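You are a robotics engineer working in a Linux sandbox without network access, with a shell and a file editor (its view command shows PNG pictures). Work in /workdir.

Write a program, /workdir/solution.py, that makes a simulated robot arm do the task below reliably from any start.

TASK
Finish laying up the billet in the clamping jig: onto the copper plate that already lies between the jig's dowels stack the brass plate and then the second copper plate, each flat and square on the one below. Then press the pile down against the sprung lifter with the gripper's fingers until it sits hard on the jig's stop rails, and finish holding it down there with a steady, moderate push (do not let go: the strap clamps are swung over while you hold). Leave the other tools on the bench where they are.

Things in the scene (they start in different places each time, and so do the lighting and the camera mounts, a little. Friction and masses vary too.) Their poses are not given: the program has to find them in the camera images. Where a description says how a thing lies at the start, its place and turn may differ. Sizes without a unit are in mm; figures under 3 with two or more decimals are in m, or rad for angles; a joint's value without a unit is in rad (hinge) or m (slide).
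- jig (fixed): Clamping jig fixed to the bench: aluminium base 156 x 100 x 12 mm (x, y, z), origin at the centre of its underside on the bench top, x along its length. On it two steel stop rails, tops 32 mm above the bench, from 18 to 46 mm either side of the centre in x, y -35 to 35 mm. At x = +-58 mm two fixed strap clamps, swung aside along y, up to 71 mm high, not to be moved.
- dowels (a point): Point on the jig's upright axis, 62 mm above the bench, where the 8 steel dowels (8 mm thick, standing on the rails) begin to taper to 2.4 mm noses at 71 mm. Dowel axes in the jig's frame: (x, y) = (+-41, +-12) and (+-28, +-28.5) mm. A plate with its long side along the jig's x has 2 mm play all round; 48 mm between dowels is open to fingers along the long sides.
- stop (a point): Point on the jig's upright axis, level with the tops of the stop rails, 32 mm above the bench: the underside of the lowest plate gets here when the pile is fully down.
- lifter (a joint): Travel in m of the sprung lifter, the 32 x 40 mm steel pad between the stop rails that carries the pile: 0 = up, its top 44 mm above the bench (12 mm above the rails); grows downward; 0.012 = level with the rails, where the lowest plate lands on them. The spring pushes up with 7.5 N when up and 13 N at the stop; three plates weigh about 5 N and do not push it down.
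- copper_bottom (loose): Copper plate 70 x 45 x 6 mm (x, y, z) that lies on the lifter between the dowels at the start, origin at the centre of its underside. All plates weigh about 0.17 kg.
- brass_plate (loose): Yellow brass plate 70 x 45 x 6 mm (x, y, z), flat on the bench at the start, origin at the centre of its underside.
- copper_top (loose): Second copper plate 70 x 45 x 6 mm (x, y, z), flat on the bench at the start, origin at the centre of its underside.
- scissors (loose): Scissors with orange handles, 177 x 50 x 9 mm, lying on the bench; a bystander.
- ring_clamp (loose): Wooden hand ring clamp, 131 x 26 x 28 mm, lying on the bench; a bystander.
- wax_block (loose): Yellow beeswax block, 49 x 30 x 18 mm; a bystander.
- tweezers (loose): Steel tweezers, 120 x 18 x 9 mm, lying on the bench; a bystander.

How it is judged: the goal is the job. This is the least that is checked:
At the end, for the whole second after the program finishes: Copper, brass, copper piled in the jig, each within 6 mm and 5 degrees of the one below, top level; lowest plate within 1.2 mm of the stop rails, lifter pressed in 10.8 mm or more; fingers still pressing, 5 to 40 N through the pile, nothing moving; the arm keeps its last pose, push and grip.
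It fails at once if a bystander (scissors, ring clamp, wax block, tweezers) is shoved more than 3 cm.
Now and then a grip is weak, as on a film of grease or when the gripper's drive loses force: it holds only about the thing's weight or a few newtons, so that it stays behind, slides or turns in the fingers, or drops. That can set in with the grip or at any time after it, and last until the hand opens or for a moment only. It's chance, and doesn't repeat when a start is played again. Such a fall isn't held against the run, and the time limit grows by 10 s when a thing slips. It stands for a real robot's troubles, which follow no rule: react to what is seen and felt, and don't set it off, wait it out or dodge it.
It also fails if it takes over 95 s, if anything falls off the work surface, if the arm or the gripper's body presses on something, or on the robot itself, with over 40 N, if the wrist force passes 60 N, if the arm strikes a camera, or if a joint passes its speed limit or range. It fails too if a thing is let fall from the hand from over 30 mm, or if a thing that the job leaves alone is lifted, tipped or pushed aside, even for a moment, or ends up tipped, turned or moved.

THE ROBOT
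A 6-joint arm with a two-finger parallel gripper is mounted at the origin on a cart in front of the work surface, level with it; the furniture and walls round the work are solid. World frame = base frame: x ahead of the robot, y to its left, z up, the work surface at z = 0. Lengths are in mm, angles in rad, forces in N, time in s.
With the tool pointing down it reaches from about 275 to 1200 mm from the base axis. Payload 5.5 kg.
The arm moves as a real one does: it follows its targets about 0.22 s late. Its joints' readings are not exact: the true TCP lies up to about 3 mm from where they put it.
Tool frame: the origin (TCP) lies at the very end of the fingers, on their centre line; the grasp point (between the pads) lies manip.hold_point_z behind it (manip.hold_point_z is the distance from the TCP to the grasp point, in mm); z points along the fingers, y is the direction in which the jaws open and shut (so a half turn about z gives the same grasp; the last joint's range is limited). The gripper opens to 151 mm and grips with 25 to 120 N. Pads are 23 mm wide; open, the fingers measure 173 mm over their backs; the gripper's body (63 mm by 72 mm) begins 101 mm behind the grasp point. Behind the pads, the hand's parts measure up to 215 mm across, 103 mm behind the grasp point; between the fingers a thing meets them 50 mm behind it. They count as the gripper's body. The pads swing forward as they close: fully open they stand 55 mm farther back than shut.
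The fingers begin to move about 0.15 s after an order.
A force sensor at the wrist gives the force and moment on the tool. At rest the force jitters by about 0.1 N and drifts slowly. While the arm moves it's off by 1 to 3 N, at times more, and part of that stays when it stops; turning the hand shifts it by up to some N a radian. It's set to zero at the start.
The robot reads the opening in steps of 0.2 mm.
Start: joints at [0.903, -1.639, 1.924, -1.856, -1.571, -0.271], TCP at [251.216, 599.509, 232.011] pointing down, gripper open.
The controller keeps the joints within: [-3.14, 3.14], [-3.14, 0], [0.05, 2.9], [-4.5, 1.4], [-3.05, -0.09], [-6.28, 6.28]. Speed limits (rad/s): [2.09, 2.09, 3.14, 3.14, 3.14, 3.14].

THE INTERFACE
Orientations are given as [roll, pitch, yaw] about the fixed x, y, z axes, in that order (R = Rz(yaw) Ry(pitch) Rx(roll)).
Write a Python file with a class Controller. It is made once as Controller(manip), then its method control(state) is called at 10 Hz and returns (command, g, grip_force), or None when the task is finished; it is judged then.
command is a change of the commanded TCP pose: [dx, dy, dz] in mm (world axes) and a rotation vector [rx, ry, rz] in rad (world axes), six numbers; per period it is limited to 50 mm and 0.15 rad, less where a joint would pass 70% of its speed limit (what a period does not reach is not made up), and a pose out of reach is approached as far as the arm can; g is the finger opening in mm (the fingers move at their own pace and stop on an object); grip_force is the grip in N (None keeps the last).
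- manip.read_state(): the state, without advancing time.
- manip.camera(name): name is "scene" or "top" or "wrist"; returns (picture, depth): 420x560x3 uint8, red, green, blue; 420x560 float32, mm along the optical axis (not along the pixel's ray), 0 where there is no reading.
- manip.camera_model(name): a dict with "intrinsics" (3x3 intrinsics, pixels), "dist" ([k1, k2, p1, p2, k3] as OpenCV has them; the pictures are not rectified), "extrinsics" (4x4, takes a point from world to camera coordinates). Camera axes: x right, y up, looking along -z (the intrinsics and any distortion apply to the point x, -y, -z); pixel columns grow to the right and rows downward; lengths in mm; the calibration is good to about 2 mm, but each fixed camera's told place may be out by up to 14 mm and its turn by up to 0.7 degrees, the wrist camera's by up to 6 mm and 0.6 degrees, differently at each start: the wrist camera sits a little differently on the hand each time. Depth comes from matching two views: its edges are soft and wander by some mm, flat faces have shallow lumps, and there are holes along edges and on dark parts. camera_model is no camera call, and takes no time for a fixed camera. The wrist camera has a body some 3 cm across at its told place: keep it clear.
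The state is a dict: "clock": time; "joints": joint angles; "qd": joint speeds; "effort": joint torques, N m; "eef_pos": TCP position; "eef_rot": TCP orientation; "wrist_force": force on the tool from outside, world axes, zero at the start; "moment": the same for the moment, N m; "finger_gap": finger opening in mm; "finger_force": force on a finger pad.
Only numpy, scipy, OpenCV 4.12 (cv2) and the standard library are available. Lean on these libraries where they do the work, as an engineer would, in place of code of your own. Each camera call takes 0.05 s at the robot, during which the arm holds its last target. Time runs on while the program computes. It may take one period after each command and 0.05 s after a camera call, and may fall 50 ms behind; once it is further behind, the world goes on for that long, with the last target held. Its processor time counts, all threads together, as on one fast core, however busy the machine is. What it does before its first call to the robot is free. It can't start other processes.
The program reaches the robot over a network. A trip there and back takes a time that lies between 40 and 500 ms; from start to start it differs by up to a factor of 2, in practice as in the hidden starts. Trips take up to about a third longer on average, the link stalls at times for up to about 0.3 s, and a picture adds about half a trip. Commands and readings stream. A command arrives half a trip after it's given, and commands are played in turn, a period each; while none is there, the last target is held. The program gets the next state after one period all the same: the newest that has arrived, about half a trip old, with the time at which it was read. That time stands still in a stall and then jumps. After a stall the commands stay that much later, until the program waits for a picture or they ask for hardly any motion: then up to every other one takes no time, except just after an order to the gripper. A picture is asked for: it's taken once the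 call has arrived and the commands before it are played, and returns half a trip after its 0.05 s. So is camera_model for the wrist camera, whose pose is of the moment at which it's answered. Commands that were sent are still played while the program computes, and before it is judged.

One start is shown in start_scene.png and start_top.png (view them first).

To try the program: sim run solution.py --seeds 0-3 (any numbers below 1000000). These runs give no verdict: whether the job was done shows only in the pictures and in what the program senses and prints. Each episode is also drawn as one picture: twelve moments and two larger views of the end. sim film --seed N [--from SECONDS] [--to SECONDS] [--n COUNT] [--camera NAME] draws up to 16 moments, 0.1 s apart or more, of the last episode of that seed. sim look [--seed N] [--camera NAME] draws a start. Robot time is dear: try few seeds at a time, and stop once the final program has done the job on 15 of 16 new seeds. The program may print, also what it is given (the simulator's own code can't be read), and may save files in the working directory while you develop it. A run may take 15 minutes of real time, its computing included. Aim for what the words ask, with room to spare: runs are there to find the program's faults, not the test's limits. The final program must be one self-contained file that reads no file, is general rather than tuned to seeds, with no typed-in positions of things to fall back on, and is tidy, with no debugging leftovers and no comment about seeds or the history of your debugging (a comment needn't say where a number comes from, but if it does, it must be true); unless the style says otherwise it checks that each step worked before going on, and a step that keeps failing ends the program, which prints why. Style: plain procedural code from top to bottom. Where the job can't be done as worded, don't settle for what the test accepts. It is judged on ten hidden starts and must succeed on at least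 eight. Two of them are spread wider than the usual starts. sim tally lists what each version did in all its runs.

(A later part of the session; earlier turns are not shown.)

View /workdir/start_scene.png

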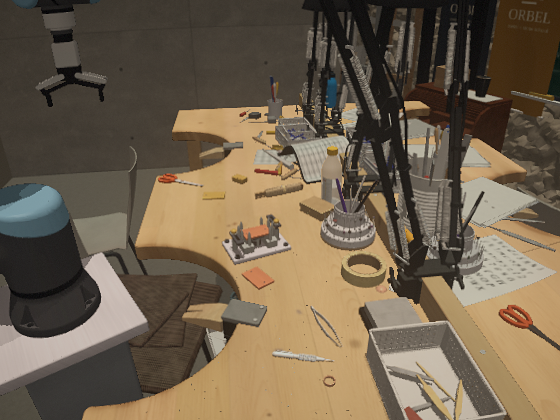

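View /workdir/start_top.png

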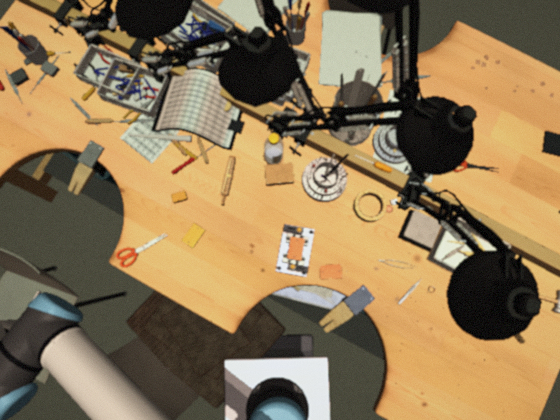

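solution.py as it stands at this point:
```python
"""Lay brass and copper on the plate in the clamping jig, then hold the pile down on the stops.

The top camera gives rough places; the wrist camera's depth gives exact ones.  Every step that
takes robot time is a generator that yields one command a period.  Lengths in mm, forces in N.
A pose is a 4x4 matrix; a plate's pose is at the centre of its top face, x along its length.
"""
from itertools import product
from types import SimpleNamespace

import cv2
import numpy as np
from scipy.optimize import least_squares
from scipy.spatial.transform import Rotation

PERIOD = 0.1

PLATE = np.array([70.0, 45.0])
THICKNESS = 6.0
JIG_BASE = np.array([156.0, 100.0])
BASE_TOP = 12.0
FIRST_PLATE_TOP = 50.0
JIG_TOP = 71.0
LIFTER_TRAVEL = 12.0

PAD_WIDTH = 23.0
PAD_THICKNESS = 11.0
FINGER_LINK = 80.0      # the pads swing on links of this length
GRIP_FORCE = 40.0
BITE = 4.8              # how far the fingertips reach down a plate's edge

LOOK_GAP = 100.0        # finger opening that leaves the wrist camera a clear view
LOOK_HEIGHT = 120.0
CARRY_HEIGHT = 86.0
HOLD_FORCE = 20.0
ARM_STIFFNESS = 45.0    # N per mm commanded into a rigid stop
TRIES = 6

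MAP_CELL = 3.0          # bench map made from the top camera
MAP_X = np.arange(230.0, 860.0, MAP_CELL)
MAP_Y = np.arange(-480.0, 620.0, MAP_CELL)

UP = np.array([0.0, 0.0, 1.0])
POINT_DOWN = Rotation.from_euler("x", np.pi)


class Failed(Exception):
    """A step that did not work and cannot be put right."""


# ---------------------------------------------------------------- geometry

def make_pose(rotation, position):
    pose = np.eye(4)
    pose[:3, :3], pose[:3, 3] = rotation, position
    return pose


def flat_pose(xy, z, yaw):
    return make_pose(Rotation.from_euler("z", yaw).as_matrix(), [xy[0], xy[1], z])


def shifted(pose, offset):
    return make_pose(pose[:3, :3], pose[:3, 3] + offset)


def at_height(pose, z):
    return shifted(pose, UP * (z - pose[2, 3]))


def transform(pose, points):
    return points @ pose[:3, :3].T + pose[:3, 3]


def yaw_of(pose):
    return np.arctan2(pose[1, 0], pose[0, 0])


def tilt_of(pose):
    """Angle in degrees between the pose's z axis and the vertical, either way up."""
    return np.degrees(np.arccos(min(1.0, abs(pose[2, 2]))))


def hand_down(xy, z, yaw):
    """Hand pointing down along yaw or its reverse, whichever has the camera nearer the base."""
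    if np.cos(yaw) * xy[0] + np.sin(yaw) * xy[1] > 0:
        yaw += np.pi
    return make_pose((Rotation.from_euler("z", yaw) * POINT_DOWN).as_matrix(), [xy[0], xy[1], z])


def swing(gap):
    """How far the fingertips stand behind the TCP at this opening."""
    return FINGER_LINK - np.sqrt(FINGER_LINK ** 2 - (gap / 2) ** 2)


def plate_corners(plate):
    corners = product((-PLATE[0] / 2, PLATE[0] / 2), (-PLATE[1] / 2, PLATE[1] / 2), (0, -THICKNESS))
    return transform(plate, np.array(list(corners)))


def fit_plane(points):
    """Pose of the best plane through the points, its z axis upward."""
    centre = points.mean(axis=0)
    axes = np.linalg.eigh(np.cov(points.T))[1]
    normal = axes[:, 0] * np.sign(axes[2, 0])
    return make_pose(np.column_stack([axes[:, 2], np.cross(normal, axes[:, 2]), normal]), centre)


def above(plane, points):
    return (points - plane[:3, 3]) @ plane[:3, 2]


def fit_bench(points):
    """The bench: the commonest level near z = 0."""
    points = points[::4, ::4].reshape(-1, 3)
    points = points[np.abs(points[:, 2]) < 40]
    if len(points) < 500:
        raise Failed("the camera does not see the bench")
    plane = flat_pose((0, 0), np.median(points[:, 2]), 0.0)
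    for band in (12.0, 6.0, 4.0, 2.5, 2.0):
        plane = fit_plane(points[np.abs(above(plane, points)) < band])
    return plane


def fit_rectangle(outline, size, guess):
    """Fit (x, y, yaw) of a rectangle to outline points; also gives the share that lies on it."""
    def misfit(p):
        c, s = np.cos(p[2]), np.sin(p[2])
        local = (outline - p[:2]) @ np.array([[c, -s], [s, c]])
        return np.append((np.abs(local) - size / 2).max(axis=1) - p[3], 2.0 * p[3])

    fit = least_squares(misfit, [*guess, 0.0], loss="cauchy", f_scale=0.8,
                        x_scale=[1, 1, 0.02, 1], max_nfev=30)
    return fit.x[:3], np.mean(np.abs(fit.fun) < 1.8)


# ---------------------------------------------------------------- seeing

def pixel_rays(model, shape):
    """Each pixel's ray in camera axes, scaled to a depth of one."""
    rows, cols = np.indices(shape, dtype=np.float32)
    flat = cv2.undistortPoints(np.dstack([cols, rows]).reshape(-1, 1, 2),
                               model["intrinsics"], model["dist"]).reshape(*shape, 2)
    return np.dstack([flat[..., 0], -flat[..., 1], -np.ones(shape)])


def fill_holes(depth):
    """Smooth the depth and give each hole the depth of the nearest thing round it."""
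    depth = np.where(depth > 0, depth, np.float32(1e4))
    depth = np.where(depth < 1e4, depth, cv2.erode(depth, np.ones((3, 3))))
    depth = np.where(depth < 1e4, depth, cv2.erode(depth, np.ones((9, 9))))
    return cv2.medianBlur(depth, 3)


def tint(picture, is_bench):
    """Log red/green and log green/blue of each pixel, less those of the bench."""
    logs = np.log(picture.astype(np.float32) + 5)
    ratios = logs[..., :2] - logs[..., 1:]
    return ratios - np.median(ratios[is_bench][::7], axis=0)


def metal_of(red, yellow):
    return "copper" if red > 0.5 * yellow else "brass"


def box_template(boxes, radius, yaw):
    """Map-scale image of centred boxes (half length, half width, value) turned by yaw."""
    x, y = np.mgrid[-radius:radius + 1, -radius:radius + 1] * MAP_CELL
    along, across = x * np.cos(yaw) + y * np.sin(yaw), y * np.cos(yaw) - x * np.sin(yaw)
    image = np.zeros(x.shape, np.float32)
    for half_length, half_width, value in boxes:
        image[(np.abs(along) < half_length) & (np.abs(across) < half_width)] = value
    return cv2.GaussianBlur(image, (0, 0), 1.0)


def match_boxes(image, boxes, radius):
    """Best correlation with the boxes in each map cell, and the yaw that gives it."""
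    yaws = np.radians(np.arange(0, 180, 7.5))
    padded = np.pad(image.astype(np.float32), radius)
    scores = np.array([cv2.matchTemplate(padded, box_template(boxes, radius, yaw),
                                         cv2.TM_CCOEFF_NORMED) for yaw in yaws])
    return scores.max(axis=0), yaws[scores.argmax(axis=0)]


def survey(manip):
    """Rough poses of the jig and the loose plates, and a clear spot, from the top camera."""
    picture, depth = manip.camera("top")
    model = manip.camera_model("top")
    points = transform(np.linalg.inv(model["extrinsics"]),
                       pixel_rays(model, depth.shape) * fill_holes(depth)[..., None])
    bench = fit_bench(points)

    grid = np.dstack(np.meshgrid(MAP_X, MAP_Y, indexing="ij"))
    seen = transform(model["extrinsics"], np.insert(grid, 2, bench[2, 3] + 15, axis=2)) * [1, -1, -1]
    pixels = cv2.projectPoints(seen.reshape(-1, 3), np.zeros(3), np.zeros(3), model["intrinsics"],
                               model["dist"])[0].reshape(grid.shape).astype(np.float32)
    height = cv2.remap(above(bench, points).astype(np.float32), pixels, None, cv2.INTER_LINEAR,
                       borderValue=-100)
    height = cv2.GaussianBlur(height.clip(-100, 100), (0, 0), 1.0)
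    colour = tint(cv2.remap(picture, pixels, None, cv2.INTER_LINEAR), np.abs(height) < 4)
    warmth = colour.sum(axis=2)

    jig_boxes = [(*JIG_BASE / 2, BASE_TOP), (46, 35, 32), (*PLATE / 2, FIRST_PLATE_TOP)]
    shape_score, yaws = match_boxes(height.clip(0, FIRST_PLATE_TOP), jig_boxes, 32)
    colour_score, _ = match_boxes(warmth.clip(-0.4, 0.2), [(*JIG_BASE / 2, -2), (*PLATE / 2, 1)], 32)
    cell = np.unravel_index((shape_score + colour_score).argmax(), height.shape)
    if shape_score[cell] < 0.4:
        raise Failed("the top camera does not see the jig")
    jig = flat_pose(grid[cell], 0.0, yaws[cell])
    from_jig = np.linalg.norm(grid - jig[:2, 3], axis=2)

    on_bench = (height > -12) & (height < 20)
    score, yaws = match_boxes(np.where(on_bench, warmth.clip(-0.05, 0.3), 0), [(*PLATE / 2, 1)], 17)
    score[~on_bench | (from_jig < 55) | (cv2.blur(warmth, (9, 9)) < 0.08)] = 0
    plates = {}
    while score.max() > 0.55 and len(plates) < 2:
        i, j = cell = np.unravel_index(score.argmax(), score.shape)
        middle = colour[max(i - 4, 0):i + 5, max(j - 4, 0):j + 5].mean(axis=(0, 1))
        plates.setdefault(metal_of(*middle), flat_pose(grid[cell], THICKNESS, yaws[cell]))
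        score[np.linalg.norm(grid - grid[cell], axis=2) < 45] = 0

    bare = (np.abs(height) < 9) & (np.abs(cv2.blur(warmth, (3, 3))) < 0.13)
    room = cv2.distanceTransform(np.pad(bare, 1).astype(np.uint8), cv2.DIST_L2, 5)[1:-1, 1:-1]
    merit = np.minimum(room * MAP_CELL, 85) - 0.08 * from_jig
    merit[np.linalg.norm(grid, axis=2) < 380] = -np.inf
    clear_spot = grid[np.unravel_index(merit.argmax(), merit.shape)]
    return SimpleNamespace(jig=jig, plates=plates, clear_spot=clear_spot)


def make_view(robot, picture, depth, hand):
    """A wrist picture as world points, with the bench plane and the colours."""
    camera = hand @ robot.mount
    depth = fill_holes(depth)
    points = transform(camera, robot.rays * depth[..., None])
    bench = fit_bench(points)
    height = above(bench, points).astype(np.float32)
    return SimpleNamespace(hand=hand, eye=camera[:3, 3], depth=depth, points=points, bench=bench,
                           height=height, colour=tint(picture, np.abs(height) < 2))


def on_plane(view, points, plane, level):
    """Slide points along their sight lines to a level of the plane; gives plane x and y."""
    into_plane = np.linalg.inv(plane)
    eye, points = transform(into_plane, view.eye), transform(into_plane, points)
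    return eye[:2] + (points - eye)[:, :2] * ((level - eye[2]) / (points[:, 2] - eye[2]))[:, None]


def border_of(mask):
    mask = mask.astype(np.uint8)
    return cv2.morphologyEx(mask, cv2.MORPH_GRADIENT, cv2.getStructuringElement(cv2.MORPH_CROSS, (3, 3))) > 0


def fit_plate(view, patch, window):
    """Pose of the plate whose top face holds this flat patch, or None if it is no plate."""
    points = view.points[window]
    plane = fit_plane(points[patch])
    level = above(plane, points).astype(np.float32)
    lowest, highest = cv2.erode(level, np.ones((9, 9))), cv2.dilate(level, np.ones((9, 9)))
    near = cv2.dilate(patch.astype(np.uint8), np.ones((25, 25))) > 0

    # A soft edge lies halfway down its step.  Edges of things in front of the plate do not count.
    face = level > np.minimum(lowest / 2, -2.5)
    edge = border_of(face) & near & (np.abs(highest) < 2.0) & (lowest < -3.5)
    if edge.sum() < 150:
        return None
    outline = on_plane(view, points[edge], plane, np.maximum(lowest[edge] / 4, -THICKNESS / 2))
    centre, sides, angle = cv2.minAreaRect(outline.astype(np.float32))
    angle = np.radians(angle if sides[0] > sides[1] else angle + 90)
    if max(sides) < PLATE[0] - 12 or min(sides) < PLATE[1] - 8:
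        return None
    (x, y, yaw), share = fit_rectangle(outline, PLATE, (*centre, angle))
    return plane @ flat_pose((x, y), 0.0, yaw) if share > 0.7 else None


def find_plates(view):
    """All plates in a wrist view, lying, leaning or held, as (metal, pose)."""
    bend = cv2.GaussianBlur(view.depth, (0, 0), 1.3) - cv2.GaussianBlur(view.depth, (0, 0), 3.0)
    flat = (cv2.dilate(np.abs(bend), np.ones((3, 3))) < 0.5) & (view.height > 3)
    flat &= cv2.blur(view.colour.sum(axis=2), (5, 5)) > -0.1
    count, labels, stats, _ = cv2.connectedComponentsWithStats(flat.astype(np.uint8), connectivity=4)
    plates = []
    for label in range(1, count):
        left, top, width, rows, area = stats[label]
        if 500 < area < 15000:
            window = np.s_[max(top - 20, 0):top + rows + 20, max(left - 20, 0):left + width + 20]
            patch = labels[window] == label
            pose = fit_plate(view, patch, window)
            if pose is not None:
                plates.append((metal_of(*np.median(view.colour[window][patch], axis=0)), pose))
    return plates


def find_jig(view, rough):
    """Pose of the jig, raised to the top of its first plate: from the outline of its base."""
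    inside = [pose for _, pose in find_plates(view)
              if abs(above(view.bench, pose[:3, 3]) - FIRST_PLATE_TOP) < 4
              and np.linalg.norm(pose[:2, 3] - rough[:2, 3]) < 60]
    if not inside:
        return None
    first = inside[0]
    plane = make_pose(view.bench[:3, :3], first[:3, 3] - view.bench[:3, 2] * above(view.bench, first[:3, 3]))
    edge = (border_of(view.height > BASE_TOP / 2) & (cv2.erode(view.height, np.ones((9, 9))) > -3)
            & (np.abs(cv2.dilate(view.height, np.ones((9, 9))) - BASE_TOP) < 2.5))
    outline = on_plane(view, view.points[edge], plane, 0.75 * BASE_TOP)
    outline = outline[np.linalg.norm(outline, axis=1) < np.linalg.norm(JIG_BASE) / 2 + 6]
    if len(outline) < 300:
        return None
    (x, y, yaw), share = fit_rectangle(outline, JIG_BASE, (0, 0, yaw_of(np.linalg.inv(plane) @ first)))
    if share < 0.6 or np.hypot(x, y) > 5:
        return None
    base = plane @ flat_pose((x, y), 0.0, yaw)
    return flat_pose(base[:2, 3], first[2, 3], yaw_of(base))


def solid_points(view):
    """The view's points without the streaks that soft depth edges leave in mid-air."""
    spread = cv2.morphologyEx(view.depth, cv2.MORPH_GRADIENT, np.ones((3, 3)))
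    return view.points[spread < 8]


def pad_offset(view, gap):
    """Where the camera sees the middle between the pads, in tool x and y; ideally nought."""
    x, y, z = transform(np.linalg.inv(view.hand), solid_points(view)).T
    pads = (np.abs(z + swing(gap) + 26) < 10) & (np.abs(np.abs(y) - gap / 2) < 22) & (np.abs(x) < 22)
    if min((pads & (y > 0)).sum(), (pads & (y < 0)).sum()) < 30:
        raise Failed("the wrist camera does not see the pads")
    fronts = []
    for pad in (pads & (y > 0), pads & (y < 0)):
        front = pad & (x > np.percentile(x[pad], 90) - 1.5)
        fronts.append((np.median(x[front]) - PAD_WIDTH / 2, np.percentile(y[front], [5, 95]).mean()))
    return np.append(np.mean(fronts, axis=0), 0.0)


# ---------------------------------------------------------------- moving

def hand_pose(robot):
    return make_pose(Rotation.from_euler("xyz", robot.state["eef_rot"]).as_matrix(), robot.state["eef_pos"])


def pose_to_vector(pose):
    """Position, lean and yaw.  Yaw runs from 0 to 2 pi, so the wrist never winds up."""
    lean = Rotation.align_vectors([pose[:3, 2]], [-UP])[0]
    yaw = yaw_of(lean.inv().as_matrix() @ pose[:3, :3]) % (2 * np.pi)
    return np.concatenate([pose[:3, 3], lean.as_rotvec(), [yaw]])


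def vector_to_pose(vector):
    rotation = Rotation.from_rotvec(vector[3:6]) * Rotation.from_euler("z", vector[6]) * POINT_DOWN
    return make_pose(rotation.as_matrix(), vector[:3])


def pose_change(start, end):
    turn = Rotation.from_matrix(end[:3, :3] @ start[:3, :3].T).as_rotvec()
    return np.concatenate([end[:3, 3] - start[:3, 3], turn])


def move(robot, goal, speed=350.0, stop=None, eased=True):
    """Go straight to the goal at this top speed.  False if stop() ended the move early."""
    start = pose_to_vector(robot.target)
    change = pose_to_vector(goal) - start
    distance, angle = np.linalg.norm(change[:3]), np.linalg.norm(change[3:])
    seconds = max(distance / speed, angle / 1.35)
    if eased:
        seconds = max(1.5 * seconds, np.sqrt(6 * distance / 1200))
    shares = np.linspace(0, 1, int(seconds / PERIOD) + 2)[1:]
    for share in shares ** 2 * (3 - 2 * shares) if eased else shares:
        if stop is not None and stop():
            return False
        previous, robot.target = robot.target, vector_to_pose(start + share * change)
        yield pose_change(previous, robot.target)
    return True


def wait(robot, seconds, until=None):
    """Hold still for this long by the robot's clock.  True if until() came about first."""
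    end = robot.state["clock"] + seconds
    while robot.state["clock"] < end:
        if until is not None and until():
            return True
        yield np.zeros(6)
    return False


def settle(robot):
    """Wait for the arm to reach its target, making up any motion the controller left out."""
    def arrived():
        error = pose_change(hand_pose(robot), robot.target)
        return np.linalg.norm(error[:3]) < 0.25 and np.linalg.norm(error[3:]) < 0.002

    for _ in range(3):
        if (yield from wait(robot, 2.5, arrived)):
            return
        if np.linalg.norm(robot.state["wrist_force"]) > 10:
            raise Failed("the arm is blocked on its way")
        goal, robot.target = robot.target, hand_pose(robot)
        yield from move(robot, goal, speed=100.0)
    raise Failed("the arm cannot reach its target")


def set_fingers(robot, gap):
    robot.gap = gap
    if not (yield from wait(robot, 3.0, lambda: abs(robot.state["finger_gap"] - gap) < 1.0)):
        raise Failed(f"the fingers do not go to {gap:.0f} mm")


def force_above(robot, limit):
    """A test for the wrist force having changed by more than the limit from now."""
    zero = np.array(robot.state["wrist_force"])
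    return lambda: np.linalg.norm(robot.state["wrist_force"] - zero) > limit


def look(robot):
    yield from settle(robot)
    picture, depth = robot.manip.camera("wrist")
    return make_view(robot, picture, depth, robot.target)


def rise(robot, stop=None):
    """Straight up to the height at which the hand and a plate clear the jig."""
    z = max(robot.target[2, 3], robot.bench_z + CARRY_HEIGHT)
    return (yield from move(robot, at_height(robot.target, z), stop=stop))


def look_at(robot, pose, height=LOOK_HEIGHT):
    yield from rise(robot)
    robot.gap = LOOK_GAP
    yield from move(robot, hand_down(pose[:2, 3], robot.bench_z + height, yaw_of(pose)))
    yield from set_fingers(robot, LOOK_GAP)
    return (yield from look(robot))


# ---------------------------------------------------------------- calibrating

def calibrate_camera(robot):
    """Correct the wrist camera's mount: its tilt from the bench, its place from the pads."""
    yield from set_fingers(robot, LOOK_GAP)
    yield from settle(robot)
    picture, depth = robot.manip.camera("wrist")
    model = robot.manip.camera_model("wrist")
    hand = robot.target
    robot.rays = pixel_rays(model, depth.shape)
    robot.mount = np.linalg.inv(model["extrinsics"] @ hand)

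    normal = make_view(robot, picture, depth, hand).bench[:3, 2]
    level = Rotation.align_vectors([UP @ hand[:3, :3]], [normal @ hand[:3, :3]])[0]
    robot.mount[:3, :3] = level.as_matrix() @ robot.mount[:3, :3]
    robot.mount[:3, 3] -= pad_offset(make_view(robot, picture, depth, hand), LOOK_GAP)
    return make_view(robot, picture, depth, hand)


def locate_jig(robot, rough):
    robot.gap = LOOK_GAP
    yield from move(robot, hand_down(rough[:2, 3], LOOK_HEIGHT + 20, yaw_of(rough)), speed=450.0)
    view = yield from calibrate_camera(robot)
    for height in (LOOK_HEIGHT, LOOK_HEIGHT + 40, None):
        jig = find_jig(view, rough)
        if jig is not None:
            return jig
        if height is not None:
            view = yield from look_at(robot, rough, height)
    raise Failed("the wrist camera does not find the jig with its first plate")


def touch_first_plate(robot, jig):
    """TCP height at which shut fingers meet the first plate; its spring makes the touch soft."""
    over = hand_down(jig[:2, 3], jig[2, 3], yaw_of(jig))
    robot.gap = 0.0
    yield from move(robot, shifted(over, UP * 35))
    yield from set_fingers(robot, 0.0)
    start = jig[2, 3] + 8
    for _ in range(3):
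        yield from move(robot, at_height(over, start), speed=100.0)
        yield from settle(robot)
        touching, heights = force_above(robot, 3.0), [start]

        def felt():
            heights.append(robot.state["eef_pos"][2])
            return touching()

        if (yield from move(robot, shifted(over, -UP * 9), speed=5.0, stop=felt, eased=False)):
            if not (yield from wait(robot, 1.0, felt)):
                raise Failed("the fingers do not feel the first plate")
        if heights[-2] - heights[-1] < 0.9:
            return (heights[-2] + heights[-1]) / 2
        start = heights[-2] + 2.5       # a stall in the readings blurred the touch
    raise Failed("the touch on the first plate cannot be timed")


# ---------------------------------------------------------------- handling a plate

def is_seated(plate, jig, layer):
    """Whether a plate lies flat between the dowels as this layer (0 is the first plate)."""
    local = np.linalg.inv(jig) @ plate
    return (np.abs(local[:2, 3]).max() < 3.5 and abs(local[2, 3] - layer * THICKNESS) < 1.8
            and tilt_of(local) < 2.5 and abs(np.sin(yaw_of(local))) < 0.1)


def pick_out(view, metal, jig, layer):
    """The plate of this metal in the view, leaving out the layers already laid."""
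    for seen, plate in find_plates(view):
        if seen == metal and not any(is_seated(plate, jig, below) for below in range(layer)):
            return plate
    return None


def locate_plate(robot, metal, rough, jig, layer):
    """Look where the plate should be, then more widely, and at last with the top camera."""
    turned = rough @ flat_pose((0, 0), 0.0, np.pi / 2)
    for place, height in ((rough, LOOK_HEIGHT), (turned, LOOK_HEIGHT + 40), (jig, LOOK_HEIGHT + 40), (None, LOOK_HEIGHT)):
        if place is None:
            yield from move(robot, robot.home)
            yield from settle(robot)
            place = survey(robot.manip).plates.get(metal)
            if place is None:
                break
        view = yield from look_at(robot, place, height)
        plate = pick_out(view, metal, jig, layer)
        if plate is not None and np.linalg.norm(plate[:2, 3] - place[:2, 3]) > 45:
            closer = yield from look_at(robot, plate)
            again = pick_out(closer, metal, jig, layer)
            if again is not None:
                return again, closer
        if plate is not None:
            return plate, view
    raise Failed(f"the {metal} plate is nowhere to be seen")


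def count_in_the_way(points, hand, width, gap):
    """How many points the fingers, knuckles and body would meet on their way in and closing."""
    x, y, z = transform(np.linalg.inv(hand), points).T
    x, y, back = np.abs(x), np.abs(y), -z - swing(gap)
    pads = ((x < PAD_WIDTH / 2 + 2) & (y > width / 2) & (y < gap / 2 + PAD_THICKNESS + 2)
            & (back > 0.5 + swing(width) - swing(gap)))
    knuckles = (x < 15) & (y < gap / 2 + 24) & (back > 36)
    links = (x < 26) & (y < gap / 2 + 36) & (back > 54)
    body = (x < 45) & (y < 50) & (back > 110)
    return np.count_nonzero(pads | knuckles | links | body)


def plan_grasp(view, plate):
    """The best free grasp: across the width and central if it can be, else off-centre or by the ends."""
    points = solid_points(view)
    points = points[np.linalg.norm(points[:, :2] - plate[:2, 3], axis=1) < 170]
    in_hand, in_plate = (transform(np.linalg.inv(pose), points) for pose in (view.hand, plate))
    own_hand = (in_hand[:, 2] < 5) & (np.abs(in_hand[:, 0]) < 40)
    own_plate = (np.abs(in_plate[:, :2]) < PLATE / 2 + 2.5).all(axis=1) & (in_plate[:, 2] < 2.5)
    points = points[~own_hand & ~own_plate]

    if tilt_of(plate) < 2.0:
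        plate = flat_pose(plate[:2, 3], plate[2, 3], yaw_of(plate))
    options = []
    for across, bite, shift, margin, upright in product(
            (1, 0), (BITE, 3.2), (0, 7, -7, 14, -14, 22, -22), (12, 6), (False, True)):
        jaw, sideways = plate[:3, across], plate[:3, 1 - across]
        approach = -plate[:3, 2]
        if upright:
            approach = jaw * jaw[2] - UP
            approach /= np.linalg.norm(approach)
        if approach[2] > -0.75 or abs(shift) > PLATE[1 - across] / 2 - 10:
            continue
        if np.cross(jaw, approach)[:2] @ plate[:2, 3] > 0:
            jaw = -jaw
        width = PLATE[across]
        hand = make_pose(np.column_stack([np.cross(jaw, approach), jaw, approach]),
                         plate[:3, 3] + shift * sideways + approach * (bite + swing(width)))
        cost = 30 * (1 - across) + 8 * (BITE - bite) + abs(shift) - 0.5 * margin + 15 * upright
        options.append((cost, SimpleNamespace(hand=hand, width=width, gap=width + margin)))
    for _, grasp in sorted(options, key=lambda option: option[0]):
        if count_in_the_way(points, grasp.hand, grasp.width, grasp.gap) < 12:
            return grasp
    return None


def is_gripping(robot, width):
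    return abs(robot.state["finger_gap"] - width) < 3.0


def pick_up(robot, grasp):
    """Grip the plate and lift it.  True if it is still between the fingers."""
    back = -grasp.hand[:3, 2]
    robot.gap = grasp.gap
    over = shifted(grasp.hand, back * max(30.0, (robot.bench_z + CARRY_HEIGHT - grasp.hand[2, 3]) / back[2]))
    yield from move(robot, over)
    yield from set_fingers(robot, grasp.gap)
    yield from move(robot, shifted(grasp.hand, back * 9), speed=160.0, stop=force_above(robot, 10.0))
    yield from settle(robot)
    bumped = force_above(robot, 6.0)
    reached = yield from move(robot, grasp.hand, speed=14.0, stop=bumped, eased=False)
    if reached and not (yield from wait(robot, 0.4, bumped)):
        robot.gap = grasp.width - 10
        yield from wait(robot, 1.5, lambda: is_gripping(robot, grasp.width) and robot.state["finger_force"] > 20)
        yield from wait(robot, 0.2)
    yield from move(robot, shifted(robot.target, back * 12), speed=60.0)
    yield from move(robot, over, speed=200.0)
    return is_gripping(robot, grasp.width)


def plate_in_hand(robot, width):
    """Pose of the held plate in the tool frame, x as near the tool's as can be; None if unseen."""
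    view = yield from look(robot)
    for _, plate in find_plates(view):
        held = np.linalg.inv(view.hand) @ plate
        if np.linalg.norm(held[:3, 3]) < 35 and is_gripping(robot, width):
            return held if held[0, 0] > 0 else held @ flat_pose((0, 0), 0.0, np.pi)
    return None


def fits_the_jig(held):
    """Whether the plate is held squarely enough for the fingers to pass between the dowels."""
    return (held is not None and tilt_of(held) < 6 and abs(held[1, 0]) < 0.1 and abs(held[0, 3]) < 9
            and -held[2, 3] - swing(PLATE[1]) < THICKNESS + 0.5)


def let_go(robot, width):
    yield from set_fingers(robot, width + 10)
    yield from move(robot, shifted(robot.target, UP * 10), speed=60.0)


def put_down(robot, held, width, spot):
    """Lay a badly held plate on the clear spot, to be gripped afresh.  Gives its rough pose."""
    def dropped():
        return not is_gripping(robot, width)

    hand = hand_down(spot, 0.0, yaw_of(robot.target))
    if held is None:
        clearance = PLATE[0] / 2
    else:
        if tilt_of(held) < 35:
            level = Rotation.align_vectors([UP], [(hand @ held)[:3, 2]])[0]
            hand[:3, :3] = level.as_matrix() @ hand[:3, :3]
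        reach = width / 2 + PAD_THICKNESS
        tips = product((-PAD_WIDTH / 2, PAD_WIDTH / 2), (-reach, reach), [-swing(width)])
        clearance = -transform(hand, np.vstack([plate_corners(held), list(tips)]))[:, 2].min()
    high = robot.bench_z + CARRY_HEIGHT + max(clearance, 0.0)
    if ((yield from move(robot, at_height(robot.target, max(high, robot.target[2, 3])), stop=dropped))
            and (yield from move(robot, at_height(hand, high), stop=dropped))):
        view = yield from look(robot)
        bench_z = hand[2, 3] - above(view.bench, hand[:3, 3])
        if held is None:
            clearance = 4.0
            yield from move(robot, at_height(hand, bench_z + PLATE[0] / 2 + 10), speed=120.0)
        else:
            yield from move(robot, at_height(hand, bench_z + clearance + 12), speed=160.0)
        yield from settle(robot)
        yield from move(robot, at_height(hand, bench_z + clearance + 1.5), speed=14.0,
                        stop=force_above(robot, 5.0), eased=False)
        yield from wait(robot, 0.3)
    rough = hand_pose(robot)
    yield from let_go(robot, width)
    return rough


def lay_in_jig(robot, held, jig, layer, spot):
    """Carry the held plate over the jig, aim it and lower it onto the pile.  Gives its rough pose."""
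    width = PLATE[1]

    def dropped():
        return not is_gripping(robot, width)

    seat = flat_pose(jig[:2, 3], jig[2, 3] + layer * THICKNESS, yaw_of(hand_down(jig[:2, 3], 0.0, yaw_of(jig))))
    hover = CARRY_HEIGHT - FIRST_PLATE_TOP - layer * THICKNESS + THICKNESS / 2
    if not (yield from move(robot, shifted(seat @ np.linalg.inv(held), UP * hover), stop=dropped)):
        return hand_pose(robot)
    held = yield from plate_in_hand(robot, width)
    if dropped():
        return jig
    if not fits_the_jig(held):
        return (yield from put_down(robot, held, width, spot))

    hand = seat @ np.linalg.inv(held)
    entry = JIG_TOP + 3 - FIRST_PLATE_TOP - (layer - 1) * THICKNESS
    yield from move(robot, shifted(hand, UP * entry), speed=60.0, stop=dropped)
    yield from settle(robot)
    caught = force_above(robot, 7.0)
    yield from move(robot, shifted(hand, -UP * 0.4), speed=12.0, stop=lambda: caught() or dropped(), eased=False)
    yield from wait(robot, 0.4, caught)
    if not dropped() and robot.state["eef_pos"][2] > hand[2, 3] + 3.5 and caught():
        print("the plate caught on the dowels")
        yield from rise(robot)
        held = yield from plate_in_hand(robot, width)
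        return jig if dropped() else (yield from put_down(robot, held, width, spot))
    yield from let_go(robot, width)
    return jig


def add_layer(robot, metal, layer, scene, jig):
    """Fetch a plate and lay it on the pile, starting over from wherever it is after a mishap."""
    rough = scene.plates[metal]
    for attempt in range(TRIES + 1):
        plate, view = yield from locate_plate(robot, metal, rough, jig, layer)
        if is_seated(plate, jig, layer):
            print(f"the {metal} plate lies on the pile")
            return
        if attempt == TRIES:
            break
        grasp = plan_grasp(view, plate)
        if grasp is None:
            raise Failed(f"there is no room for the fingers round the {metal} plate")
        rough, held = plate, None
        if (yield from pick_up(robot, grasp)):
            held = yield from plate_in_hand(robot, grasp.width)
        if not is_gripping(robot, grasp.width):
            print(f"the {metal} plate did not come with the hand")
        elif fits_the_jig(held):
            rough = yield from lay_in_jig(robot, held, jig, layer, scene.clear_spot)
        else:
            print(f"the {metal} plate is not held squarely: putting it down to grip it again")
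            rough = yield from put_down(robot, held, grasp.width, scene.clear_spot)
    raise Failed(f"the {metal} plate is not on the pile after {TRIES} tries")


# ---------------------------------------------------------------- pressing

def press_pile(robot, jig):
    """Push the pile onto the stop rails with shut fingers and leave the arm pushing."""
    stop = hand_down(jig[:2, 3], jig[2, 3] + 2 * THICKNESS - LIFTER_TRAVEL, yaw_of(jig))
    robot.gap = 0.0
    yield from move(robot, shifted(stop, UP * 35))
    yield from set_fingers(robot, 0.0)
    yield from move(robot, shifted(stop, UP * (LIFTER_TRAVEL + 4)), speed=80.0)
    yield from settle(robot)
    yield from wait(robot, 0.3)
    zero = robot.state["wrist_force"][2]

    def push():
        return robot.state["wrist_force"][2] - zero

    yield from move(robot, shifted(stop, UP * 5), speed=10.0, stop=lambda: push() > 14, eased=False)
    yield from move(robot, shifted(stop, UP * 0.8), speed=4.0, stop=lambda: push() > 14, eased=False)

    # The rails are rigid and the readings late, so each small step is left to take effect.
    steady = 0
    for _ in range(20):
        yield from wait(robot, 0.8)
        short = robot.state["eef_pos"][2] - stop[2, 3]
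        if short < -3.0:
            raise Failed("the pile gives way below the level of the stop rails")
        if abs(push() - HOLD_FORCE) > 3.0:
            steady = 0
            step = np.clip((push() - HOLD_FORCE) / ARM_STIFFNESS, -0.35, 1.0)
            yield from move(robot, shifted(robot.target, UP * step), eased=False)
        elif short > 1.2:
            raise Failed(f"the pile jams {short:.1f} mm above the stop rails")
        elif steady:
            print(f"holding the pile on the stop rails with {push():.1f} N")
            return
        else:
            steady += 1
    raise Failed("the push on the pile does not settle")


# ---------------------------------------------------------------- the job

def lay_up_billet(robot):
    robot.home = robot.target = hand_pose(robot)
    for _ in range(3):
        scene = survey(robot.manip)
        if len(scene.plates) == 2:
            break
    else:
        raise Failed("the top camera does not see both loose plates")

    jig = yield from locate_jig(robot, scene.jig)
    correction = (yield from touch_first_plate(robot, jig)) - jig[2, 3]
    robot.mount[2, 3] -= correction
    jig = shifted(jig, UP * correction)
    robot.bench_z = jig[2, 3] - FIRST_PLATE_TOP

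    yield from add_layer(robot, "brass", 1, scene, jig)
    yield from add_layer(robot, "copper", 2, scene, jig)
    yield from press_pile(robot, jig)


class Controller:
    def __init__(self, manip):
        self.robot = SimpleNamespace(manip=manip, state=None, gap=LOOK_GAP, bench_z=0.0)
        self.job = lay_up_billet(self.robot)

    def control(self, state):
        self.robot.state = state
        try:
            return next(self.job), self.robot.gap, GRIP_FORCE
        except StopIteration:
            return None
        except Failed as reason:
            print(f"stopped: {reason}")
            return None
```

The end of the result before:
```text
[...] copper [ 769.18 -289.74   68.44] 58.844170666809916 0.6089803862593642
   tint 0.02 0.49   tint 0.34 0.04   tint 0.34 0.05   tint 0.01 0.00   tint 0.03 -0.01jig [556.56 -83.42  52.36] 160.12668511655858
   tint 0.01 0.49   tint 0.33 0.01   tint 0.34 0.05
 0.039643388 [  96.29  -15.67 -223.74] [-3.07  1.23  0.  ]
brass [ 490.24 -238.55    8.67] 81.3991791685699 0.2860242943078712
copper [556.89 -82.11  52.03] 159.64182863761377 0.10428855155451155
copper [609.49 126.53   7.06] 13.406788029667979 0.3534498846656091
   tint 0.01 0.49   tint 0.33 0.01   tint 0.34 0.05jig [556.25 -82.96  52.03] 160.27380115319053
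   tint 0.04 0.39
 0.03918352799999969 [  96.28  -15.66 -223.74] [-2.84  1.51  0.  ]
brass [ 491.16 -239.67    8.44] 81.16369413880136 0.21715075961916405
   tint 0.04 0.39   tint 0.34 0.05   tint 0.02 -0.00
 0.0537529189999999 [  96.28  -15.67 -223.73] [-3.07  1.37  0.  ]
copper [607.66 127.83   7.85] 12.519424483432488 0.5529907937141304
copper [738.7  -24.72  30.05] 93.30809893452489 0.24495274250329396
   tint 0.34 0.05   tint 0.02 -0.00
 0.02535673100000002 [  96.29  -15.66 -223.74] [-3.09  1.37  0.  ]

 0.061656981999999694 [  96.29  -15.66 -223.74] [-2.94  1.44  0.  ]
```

```bash
cd /workdir; python3 - <<'E'
s=open('solution.py').read()
s=s.replace("""            pose = fit_plate(view, patch, window)
            if pose is not None:
                plates.append((metal_of(*np.median(view.colour[window][patch], axis=0)), pose))
""","""            colour = np.median(view.colour[window][patch], axis=0)
            pose = fit_plate(view, patch, window) if colour.max() > 0.09 else None
            if pose is not None:
                plates.append((metal_of(*colour), pose))
""")
open('solution.py','w').write(s)
E
cat > dbg_tail.py <<'E'

import os, pickle
np.set_printoptions(precision=2,suppress=True,linewidth=170)
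LOG=[];SHOTS=[];RB=[None]
def desc(p):
    if p is None: return 'None'
    return '%s yaw %.1f tilt %.1f'%(p[:3,3],(np.degrees(yaw_of(p))+90)%180-90,tilt_of(p))
def T(): return '%5.1f'%RB[0].state['clock']
def wrapgen(name,show):
    f=globals()[name]
    def g(*a,**k):
        t=len(LOG); r=yield from f(*a,**k)
        F=np.array([l[0]['wrist_force'] for l in LOG[t:]] or [[0,0,0]]);F=F-F[0]
        print(T(),name,show(r,a),'| Fxy %.1f Fz %.1f'%(np.hypot(F[:,0],F[:,1]).max(),F[:,2].max())); return r
    globals()[name]=g
wrapgen('locate_jig',lambda r,a:desc(r)+' mount %s'%a[0].mount[:3,3])
wrapgen('touch_first_plate',lambda r,a:'%.2f'%(r-a[1][2,3]))
wrapgen('locate_plate',lambda r,a:a[1]+' '+desc(r[0])+' h %.2f'%above(r[1].bench,r[0][:3,3])+(' INJIG '+desc(np.linalg.inv(a[3])@r[0]) if np.linalg.norm((r[0]-a[3])[:2,3])<60 else ''))
wrapgen('pick_up',lambda r,a:'%s w %.0f gap %.0f now %.1f ff %.0f'%(r,a[1].width,a[1].gap,a[0].state['finger_gap'],a[0].state['finger_force']))
wrapgen('plate_in_hand',lambda r,a:desc(r))
wrapgen('put_down',lambda r,a:desc(r))
wrapgen('lay_in_jig',lambda r,a:'')
wrapgen('press_pile',lambda r,a:'dz %.2f F %s'%(a[0].state['eef_pos'][2]-a[1][2,3],a[0].state['wrist_force']))
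_mv=make_view
def make_view(robot,picture,depth,hand):
    if not SHOTS or SHOTS[-1][1] is not picture: SHOTS.append(None)
    SHOTS[-1]=(robot.state['clock'],picture,depth,hand.copy(),robot.mount.copy())
    return _mv(robot,picture,depth,hand)
_C=Controller
class Controller(_C):
    def control(s,st):
        RB[0]=s.robot
        r=_C.control(s,st)
        LOG.append((st,s.robot.target.copy(),s.robot.gap))
        if r is None:
            fn='d/r%d.pkl'%os.getpid();print(fn)
            pickle.dump((LOG,SHOTS,getattr(s.robot,'rays',None)),open(fn,'wb'))
        return r
E
cat > go.sh <<'E'
cat solution.py dbg_tail.py $2 > dbg.py; sim run dbg.py --seeds $1
E
sh go.sh 0-3
```

```text
seed 0: ran (58.01 s, 0.32 s of it while the program computed)
  peaks (forces smoothed over 0.04 s; joint_speed as a share of its limit): {'wrist_N': 18.01, 'joint_speed': 0.6}
  printed:
      3.6 locate_jig [552.92 -83.88  52.17] yaw -19.9 tilt 0.0 mount [  99.69  -17.82 -223.75] | Fxy 2.4 Fz 1.9
      8.6 touch_first_plate -2.91 | Fxy 0.7 Fz 0.9
     11.3 locate_plate brass [ 487.84 -240.7     5.28] yaw 81.3 tilt 0.5 h 5.88 | Fxy 1.9 Fz 0.1
     16.2 pick_up True w 45 gap 57 now 42.4 ff 41 | Fxy 1.2 Fz 7.9
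     17.0 plate_in_hand [-0.91 -0.02 -7.01] yaw 0.7 tilt 0.4 | Fxy 1.0 Fz 0.9
     19.5 plate_in_hand [-0.9   0.33 -7.  ] yaw 0.4 tilt 0.4 | Fxy 2.1 Fz 0.0
     23.7 lay_in_jig  | Fxy 1.3 Fz 3.7
     25.4 locate_plate brass [553.11 -83.66  55.28] yaw -19.4 tilt 0.2 h 55.94 INJIG [-0.1  -0.27  6.02] yaw 0.5 tilt 0.2 | Fxy 1.0 Fz 0.8
    the brass plate lies on the pile
     27.5 locate_plate copper [604.33 127.7    4.92] yaw 12.8 tilt 0.1 h 5.92 | Fxy 2.1 Fz 0.6
     32.8 pick_up True w 45 gap 57 now 42.4 ff 41 | Fxy 0.8 Fz 7.4
     33.8 plate_in_hand [-0.3   0.23 -7.01] yaw 0.2 tilt 0.1 | Fxy 0.5 Fz 0.5
     35.8 plate_in_hand [-0.28  0.38 -7.02] yaw -0.0 tilt 0.1 | Fxy 1.5 Fz 1.5
     39.5 lay_in_jig  | Fxy 2.2 Fz 3.8
     41.0 locate_plate copper [552.74 -83.35  61.32] yaw -19.7 tilt 0.1 h 61.93 INJIG [ 0.35 -0.44 12.06] yaw 0.2 tilt 0.1 | Fxy 1.1 Fz 0.8
    the copper plate lies on the pile
    holding the pile on the stop rails with 17.7 N
     56.6 press_pile dz -0.38 F [-3.93  1.03 17.81] | Fxy 3.4 Fz 17.9
    d/r1188.pkl
seed 1: ran (65.97 s, 0.31 s of it while the program computed)
  peaks (forces smoothed over 0.04 s; joint_speed as a share of its limit): {'wrist_N': 18.97, 'joint_speed': 0.69}
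  printed:
      6.2 locate_jig [483.7  -72.14  52.01] yaw 17.8 tilt 0.0 mount [  98.08  -11.39 -223.74] | Fxy 3.0 Fz 1.8
     11.1 touch_first_plate -2.32 | Fxy 1.0 Fz 1.2
     13.7 locate_plate brass [395.34 216.77   5.84] yaw 38.0 tilt 0.2 h 5.93 | Fxy 3.5 Fz 1.2
     18.8 pick_up True w 45 gap 57 now 42.4 ff 41 | Fxy 1.9 Fz 9.7
     19.7 plate_in_hand [-0.9  -0.13 -6.65] yaw 0.9 tilt 0.1 | Fxy 1.2 Fz 0.8
     22.1 plate_in_hand [-1.11 -0.07 -6.68] yaw 0.5 tilt 0.2 | Fxy 1.4 Fz 1.3
     26.4 lay_in_jig  | Fxy 2.3 Fz 2.0
     27.9 locate_plate brass [483.46 -71.75  55.53] yaw 18.0 tilt 0.1 h 55.78 INJIG [-0.12  0.44  5.85] yaw 0.2 tilt 0.1 | Fxy 0.5 Fz 1.3
    the brass plate lies on the pile
     30.1 locate_plate copper [ 584.98 -170.93    4.95] yaw 73.1 tilt 0.5 h 5.82 | Fxy 1.6 Fz 0.8
     35.4 pick_up False w 45 gap 57 now 34.9 ff 0 | Fxy 1.1 Fz 7.6
    the copper plate did not come with the hand
     36.7 locate_plate copper [ 585.99 -171.36    4.95] yaw 72.1 tilt 0.4 h 5.87 | Fxy 0.9 Fz 1.7
     41.9 pick_up True w 45 gap 57 now 42.4 ff 41 | Fxy 3.7 Fz 20.3
     42.8 plate_in_hand [-0.68 -0.09 -6.77] yaw 1.3 tilt 0.4 | Fxy 0.8 Fz 1.2
     44.8 plate_in_hand [-0.43 -0.15 -6.81] yaw 0.5 tilt 0.3 | Fxy 0.9 Fz 0.4
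     48.5 lay_in_jig  | Fxy 1.3 Fz 2.3
     50.1 locate_plate copper [483.29 -71.8   61.48] yaw 18.3 tilt 0.2 h 61.78 INJIG [-0.3   0.45 11.79] yaw 0.5 tilt 0.2 | Fxy 0.8 Fz 0.4
    the copper plate lies on the pile
    holding the pile on the stop rails with 18.1 N
     64.5 press_pile dz -0.41 F [-4.59  2.94 18.36] | Fxy 5.0 Fz 18.4
    d/r1185.pkl
seed 2: ran (73.01 s, 0.33 s of it while the program computed)
  peaks (forces smoothed over 0.04 s; joint_speed as a share of its limit): {'wrist_N': 18.29, 'joint_speed': 0.66}
  printed:
      3.2 locate_jig [497.75  53.4   50.27] yaw -17.0 tilt 0.0 mount [ 101.59  -15.38 -223.75] | Fxy 1.8 Fz 0.8
      8.1 touch_first_plate -0.65 | Fxy 0.9 Fz 0.6
     10.4 locate_plate brass [ 478.09 -124.29    5.58] yaw 26.0 tilt 0.4 h 5.96 | Fxy 2.9 Fz 1.0
     15.8 pick_up False w 45 gap 57 now 34.9 ff 0 | Fxy 7.5 Fz 18.0
    the brass plate did not come with the hand
     17.1 locate_plate brass [ 481.49 -131.69    5.66] yaw 25.3 tilt 0.6 h 5.98 | Fxy 0.8 Fz 0.5
     22.4 pick_up True w 45 gap 57 now 42.4 ff 41 | Fxy 1.0 Fz 8.8
     23.3 plate_in_hand [ 0.02 -0.03 -6.85] yaw 0.4 tilt 0.3 | Fxy 0.7 Fz 1.6
     25.4 plate_in_hand [ 0.12  0.01 -6.87] yaw 0.4 tilt 0.2 | Fxy 2.4 Fz 0.0
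     30.0 lay_in_jig  | Fxy 2.0 Fz 3.8
     31.8 locate_plate brass [498.03  53.77  55.59] yaw -16.4 tilt 0.2 h 55.90 INJIG [0.16 0.43 5.98] yaw 0.6 tilt 0.2 | Fxy 0.7 Fz 0.9
    the brass plate lies on the pile
     34.7 locate_plate copper [564.79 176.58   5.14] yaw 75.7 tilt 0.5 h 5.99 | Fxy 1.2 Fz 1.0
     39.9 pick_up False w 45 gap 57 now 34.9 ff 0 | Fxy 1.3 Fz 9.1
    the copper plate did not come with the hand
     41.2 locate_plate copper [565.33 176.53   5.17] yaw 76.1 tilt 0.5 h 5.94 | Fxy 0.5 Fz 1.9
     46.5 pick_up True w 45 gap 57 now 42.4 ff 41 | Fxy 1.0 Fz 8.1
     47.4 plate_in_hand [ 0.17  0.02 -6.91] yaw 1.2 tilt 0.4 | Fxy 0.7 Fz 1.2
     50.2 plate_in_hand [ 0.21  0.06 -6.93] yaw 1.1 tilt 0.3 | Fxy 1.2 Fz 1.2
     54.1 lay_in_jig  | Fxy 2.2 Fz 3.7
     55.8 locate_plate copper [497.64  53.95  61.6 ] yaw -16.3 tilt 0.2 h 61.92 INJIG [-0.27  0.49 11.98] yaw 0.7 tilt 0.2 | Fxy 1.4 Fz 0.7
    the copper plate lies on the pile
    holding the pile on the stop rails with 18.0 N
     71.5 press_pile dz -0.43 F [-3.77  1.07 17.99] | Fxy 4.2 Fz 18.1
    d/r1186.pkl
seed 3: ran (59.97 s, 0.33 s of it while the program computed)
  peaks (forces smoothed over 0.04 s; joint_speed as a share of its limit): {'wrist_N': 18.62, 'joint_speed': 0.68}
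  printed:
      3.4 locate_jig [556.79  13.43  51.7 ] yaw 2.5 tilt 0.0 mount [  96.03  -15.13 -223.74] | Fxy 2.3 Fz 1.6
      8.4 touch_first_plate -2.45 | Fxy 0.7 Fz 0.6
     11.7 locate_plate brass [ 571.53 -187.37    4.93] yaw 72.5 tilt 0.3 h 5.94 | Fxy 2.5 Fz 0.2
     16.9 pick_up True w 45 gap 57 now 42.4 ff 41 | Fxy 0.9 Fz 7.1
     17.8 plate_in_hand [-0.41  0.44 -7.33] yaw 0.5 tilt 0.3 | Fxy 0.9 Fz 1.7
     20.8 plate_in_hand [-0.51  0.68 -7.33] yaw 0.3 tilt 0.4 | Fxy 1.1 Fz 0.9
     25.0 lay_in_jig  | Fxy 1.6 Fz 5.6
     26.6 locate_plate brass [556.23  13.75  55.28] yaw 2.6 tilt 0.1 h 56.08 INJIG [-0.55  0.34  6.03] yaw 0.1 tilt 0.1 | Fxy 0.7 Fz 0.5
    the brass plate lies on the pile
     29.3 locate_plate copper [446.74 256.09   5.5 ] yaw 89.8 tilt 0.3 h 6.00 | Fxy 1.7 Fz 1.4
     34.4 pick_up True w 45 gap 57 now 42.4 ff 41 | Fxy 1.5 Fz 9.4
     35.2 plate_in_hand [ 0.17  0.46 -7.12] yaw 0.3 tilt 0.3 | Fxy 1.1 Fz 0.8
     37.8 plate_in_hand [ 0.13  0.79 -7.11] yaw -0.2 tilt 0.3 | Fxy 1.5 Fz 1.0
     41.5 lay_in_jig  | Fxy 1.6 Fz 4.0
     43.0 locate_plate copper [556.63  13.87  61.36] yaw 2.4 tilt 0.1 h 62.11 INJIG [-0.14  0.44 12.12] yaw -0.1 tilt 0.1 | Fxy 0.8 Fz 1.4
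    the copper plate lies on the pile
    holding the pile on the stop rails with 17.9 N
     58.6 press_pile dz -0.35 F [-3.95  0.8  17.8 ] | Fxy 4.3 Fz 18.2
    d/r1184.pkl
seed 0 drawn, picture: /workdir/pics/film_13_0.png
seed 1 drawn, picture: /workdir/pics/film_13_1.png
seed 2 drawn, picture: /workdir/pics/film_13_2.png
seed 3 drawn, picture: /workdir/pics/film_13_3.png
4 run
```

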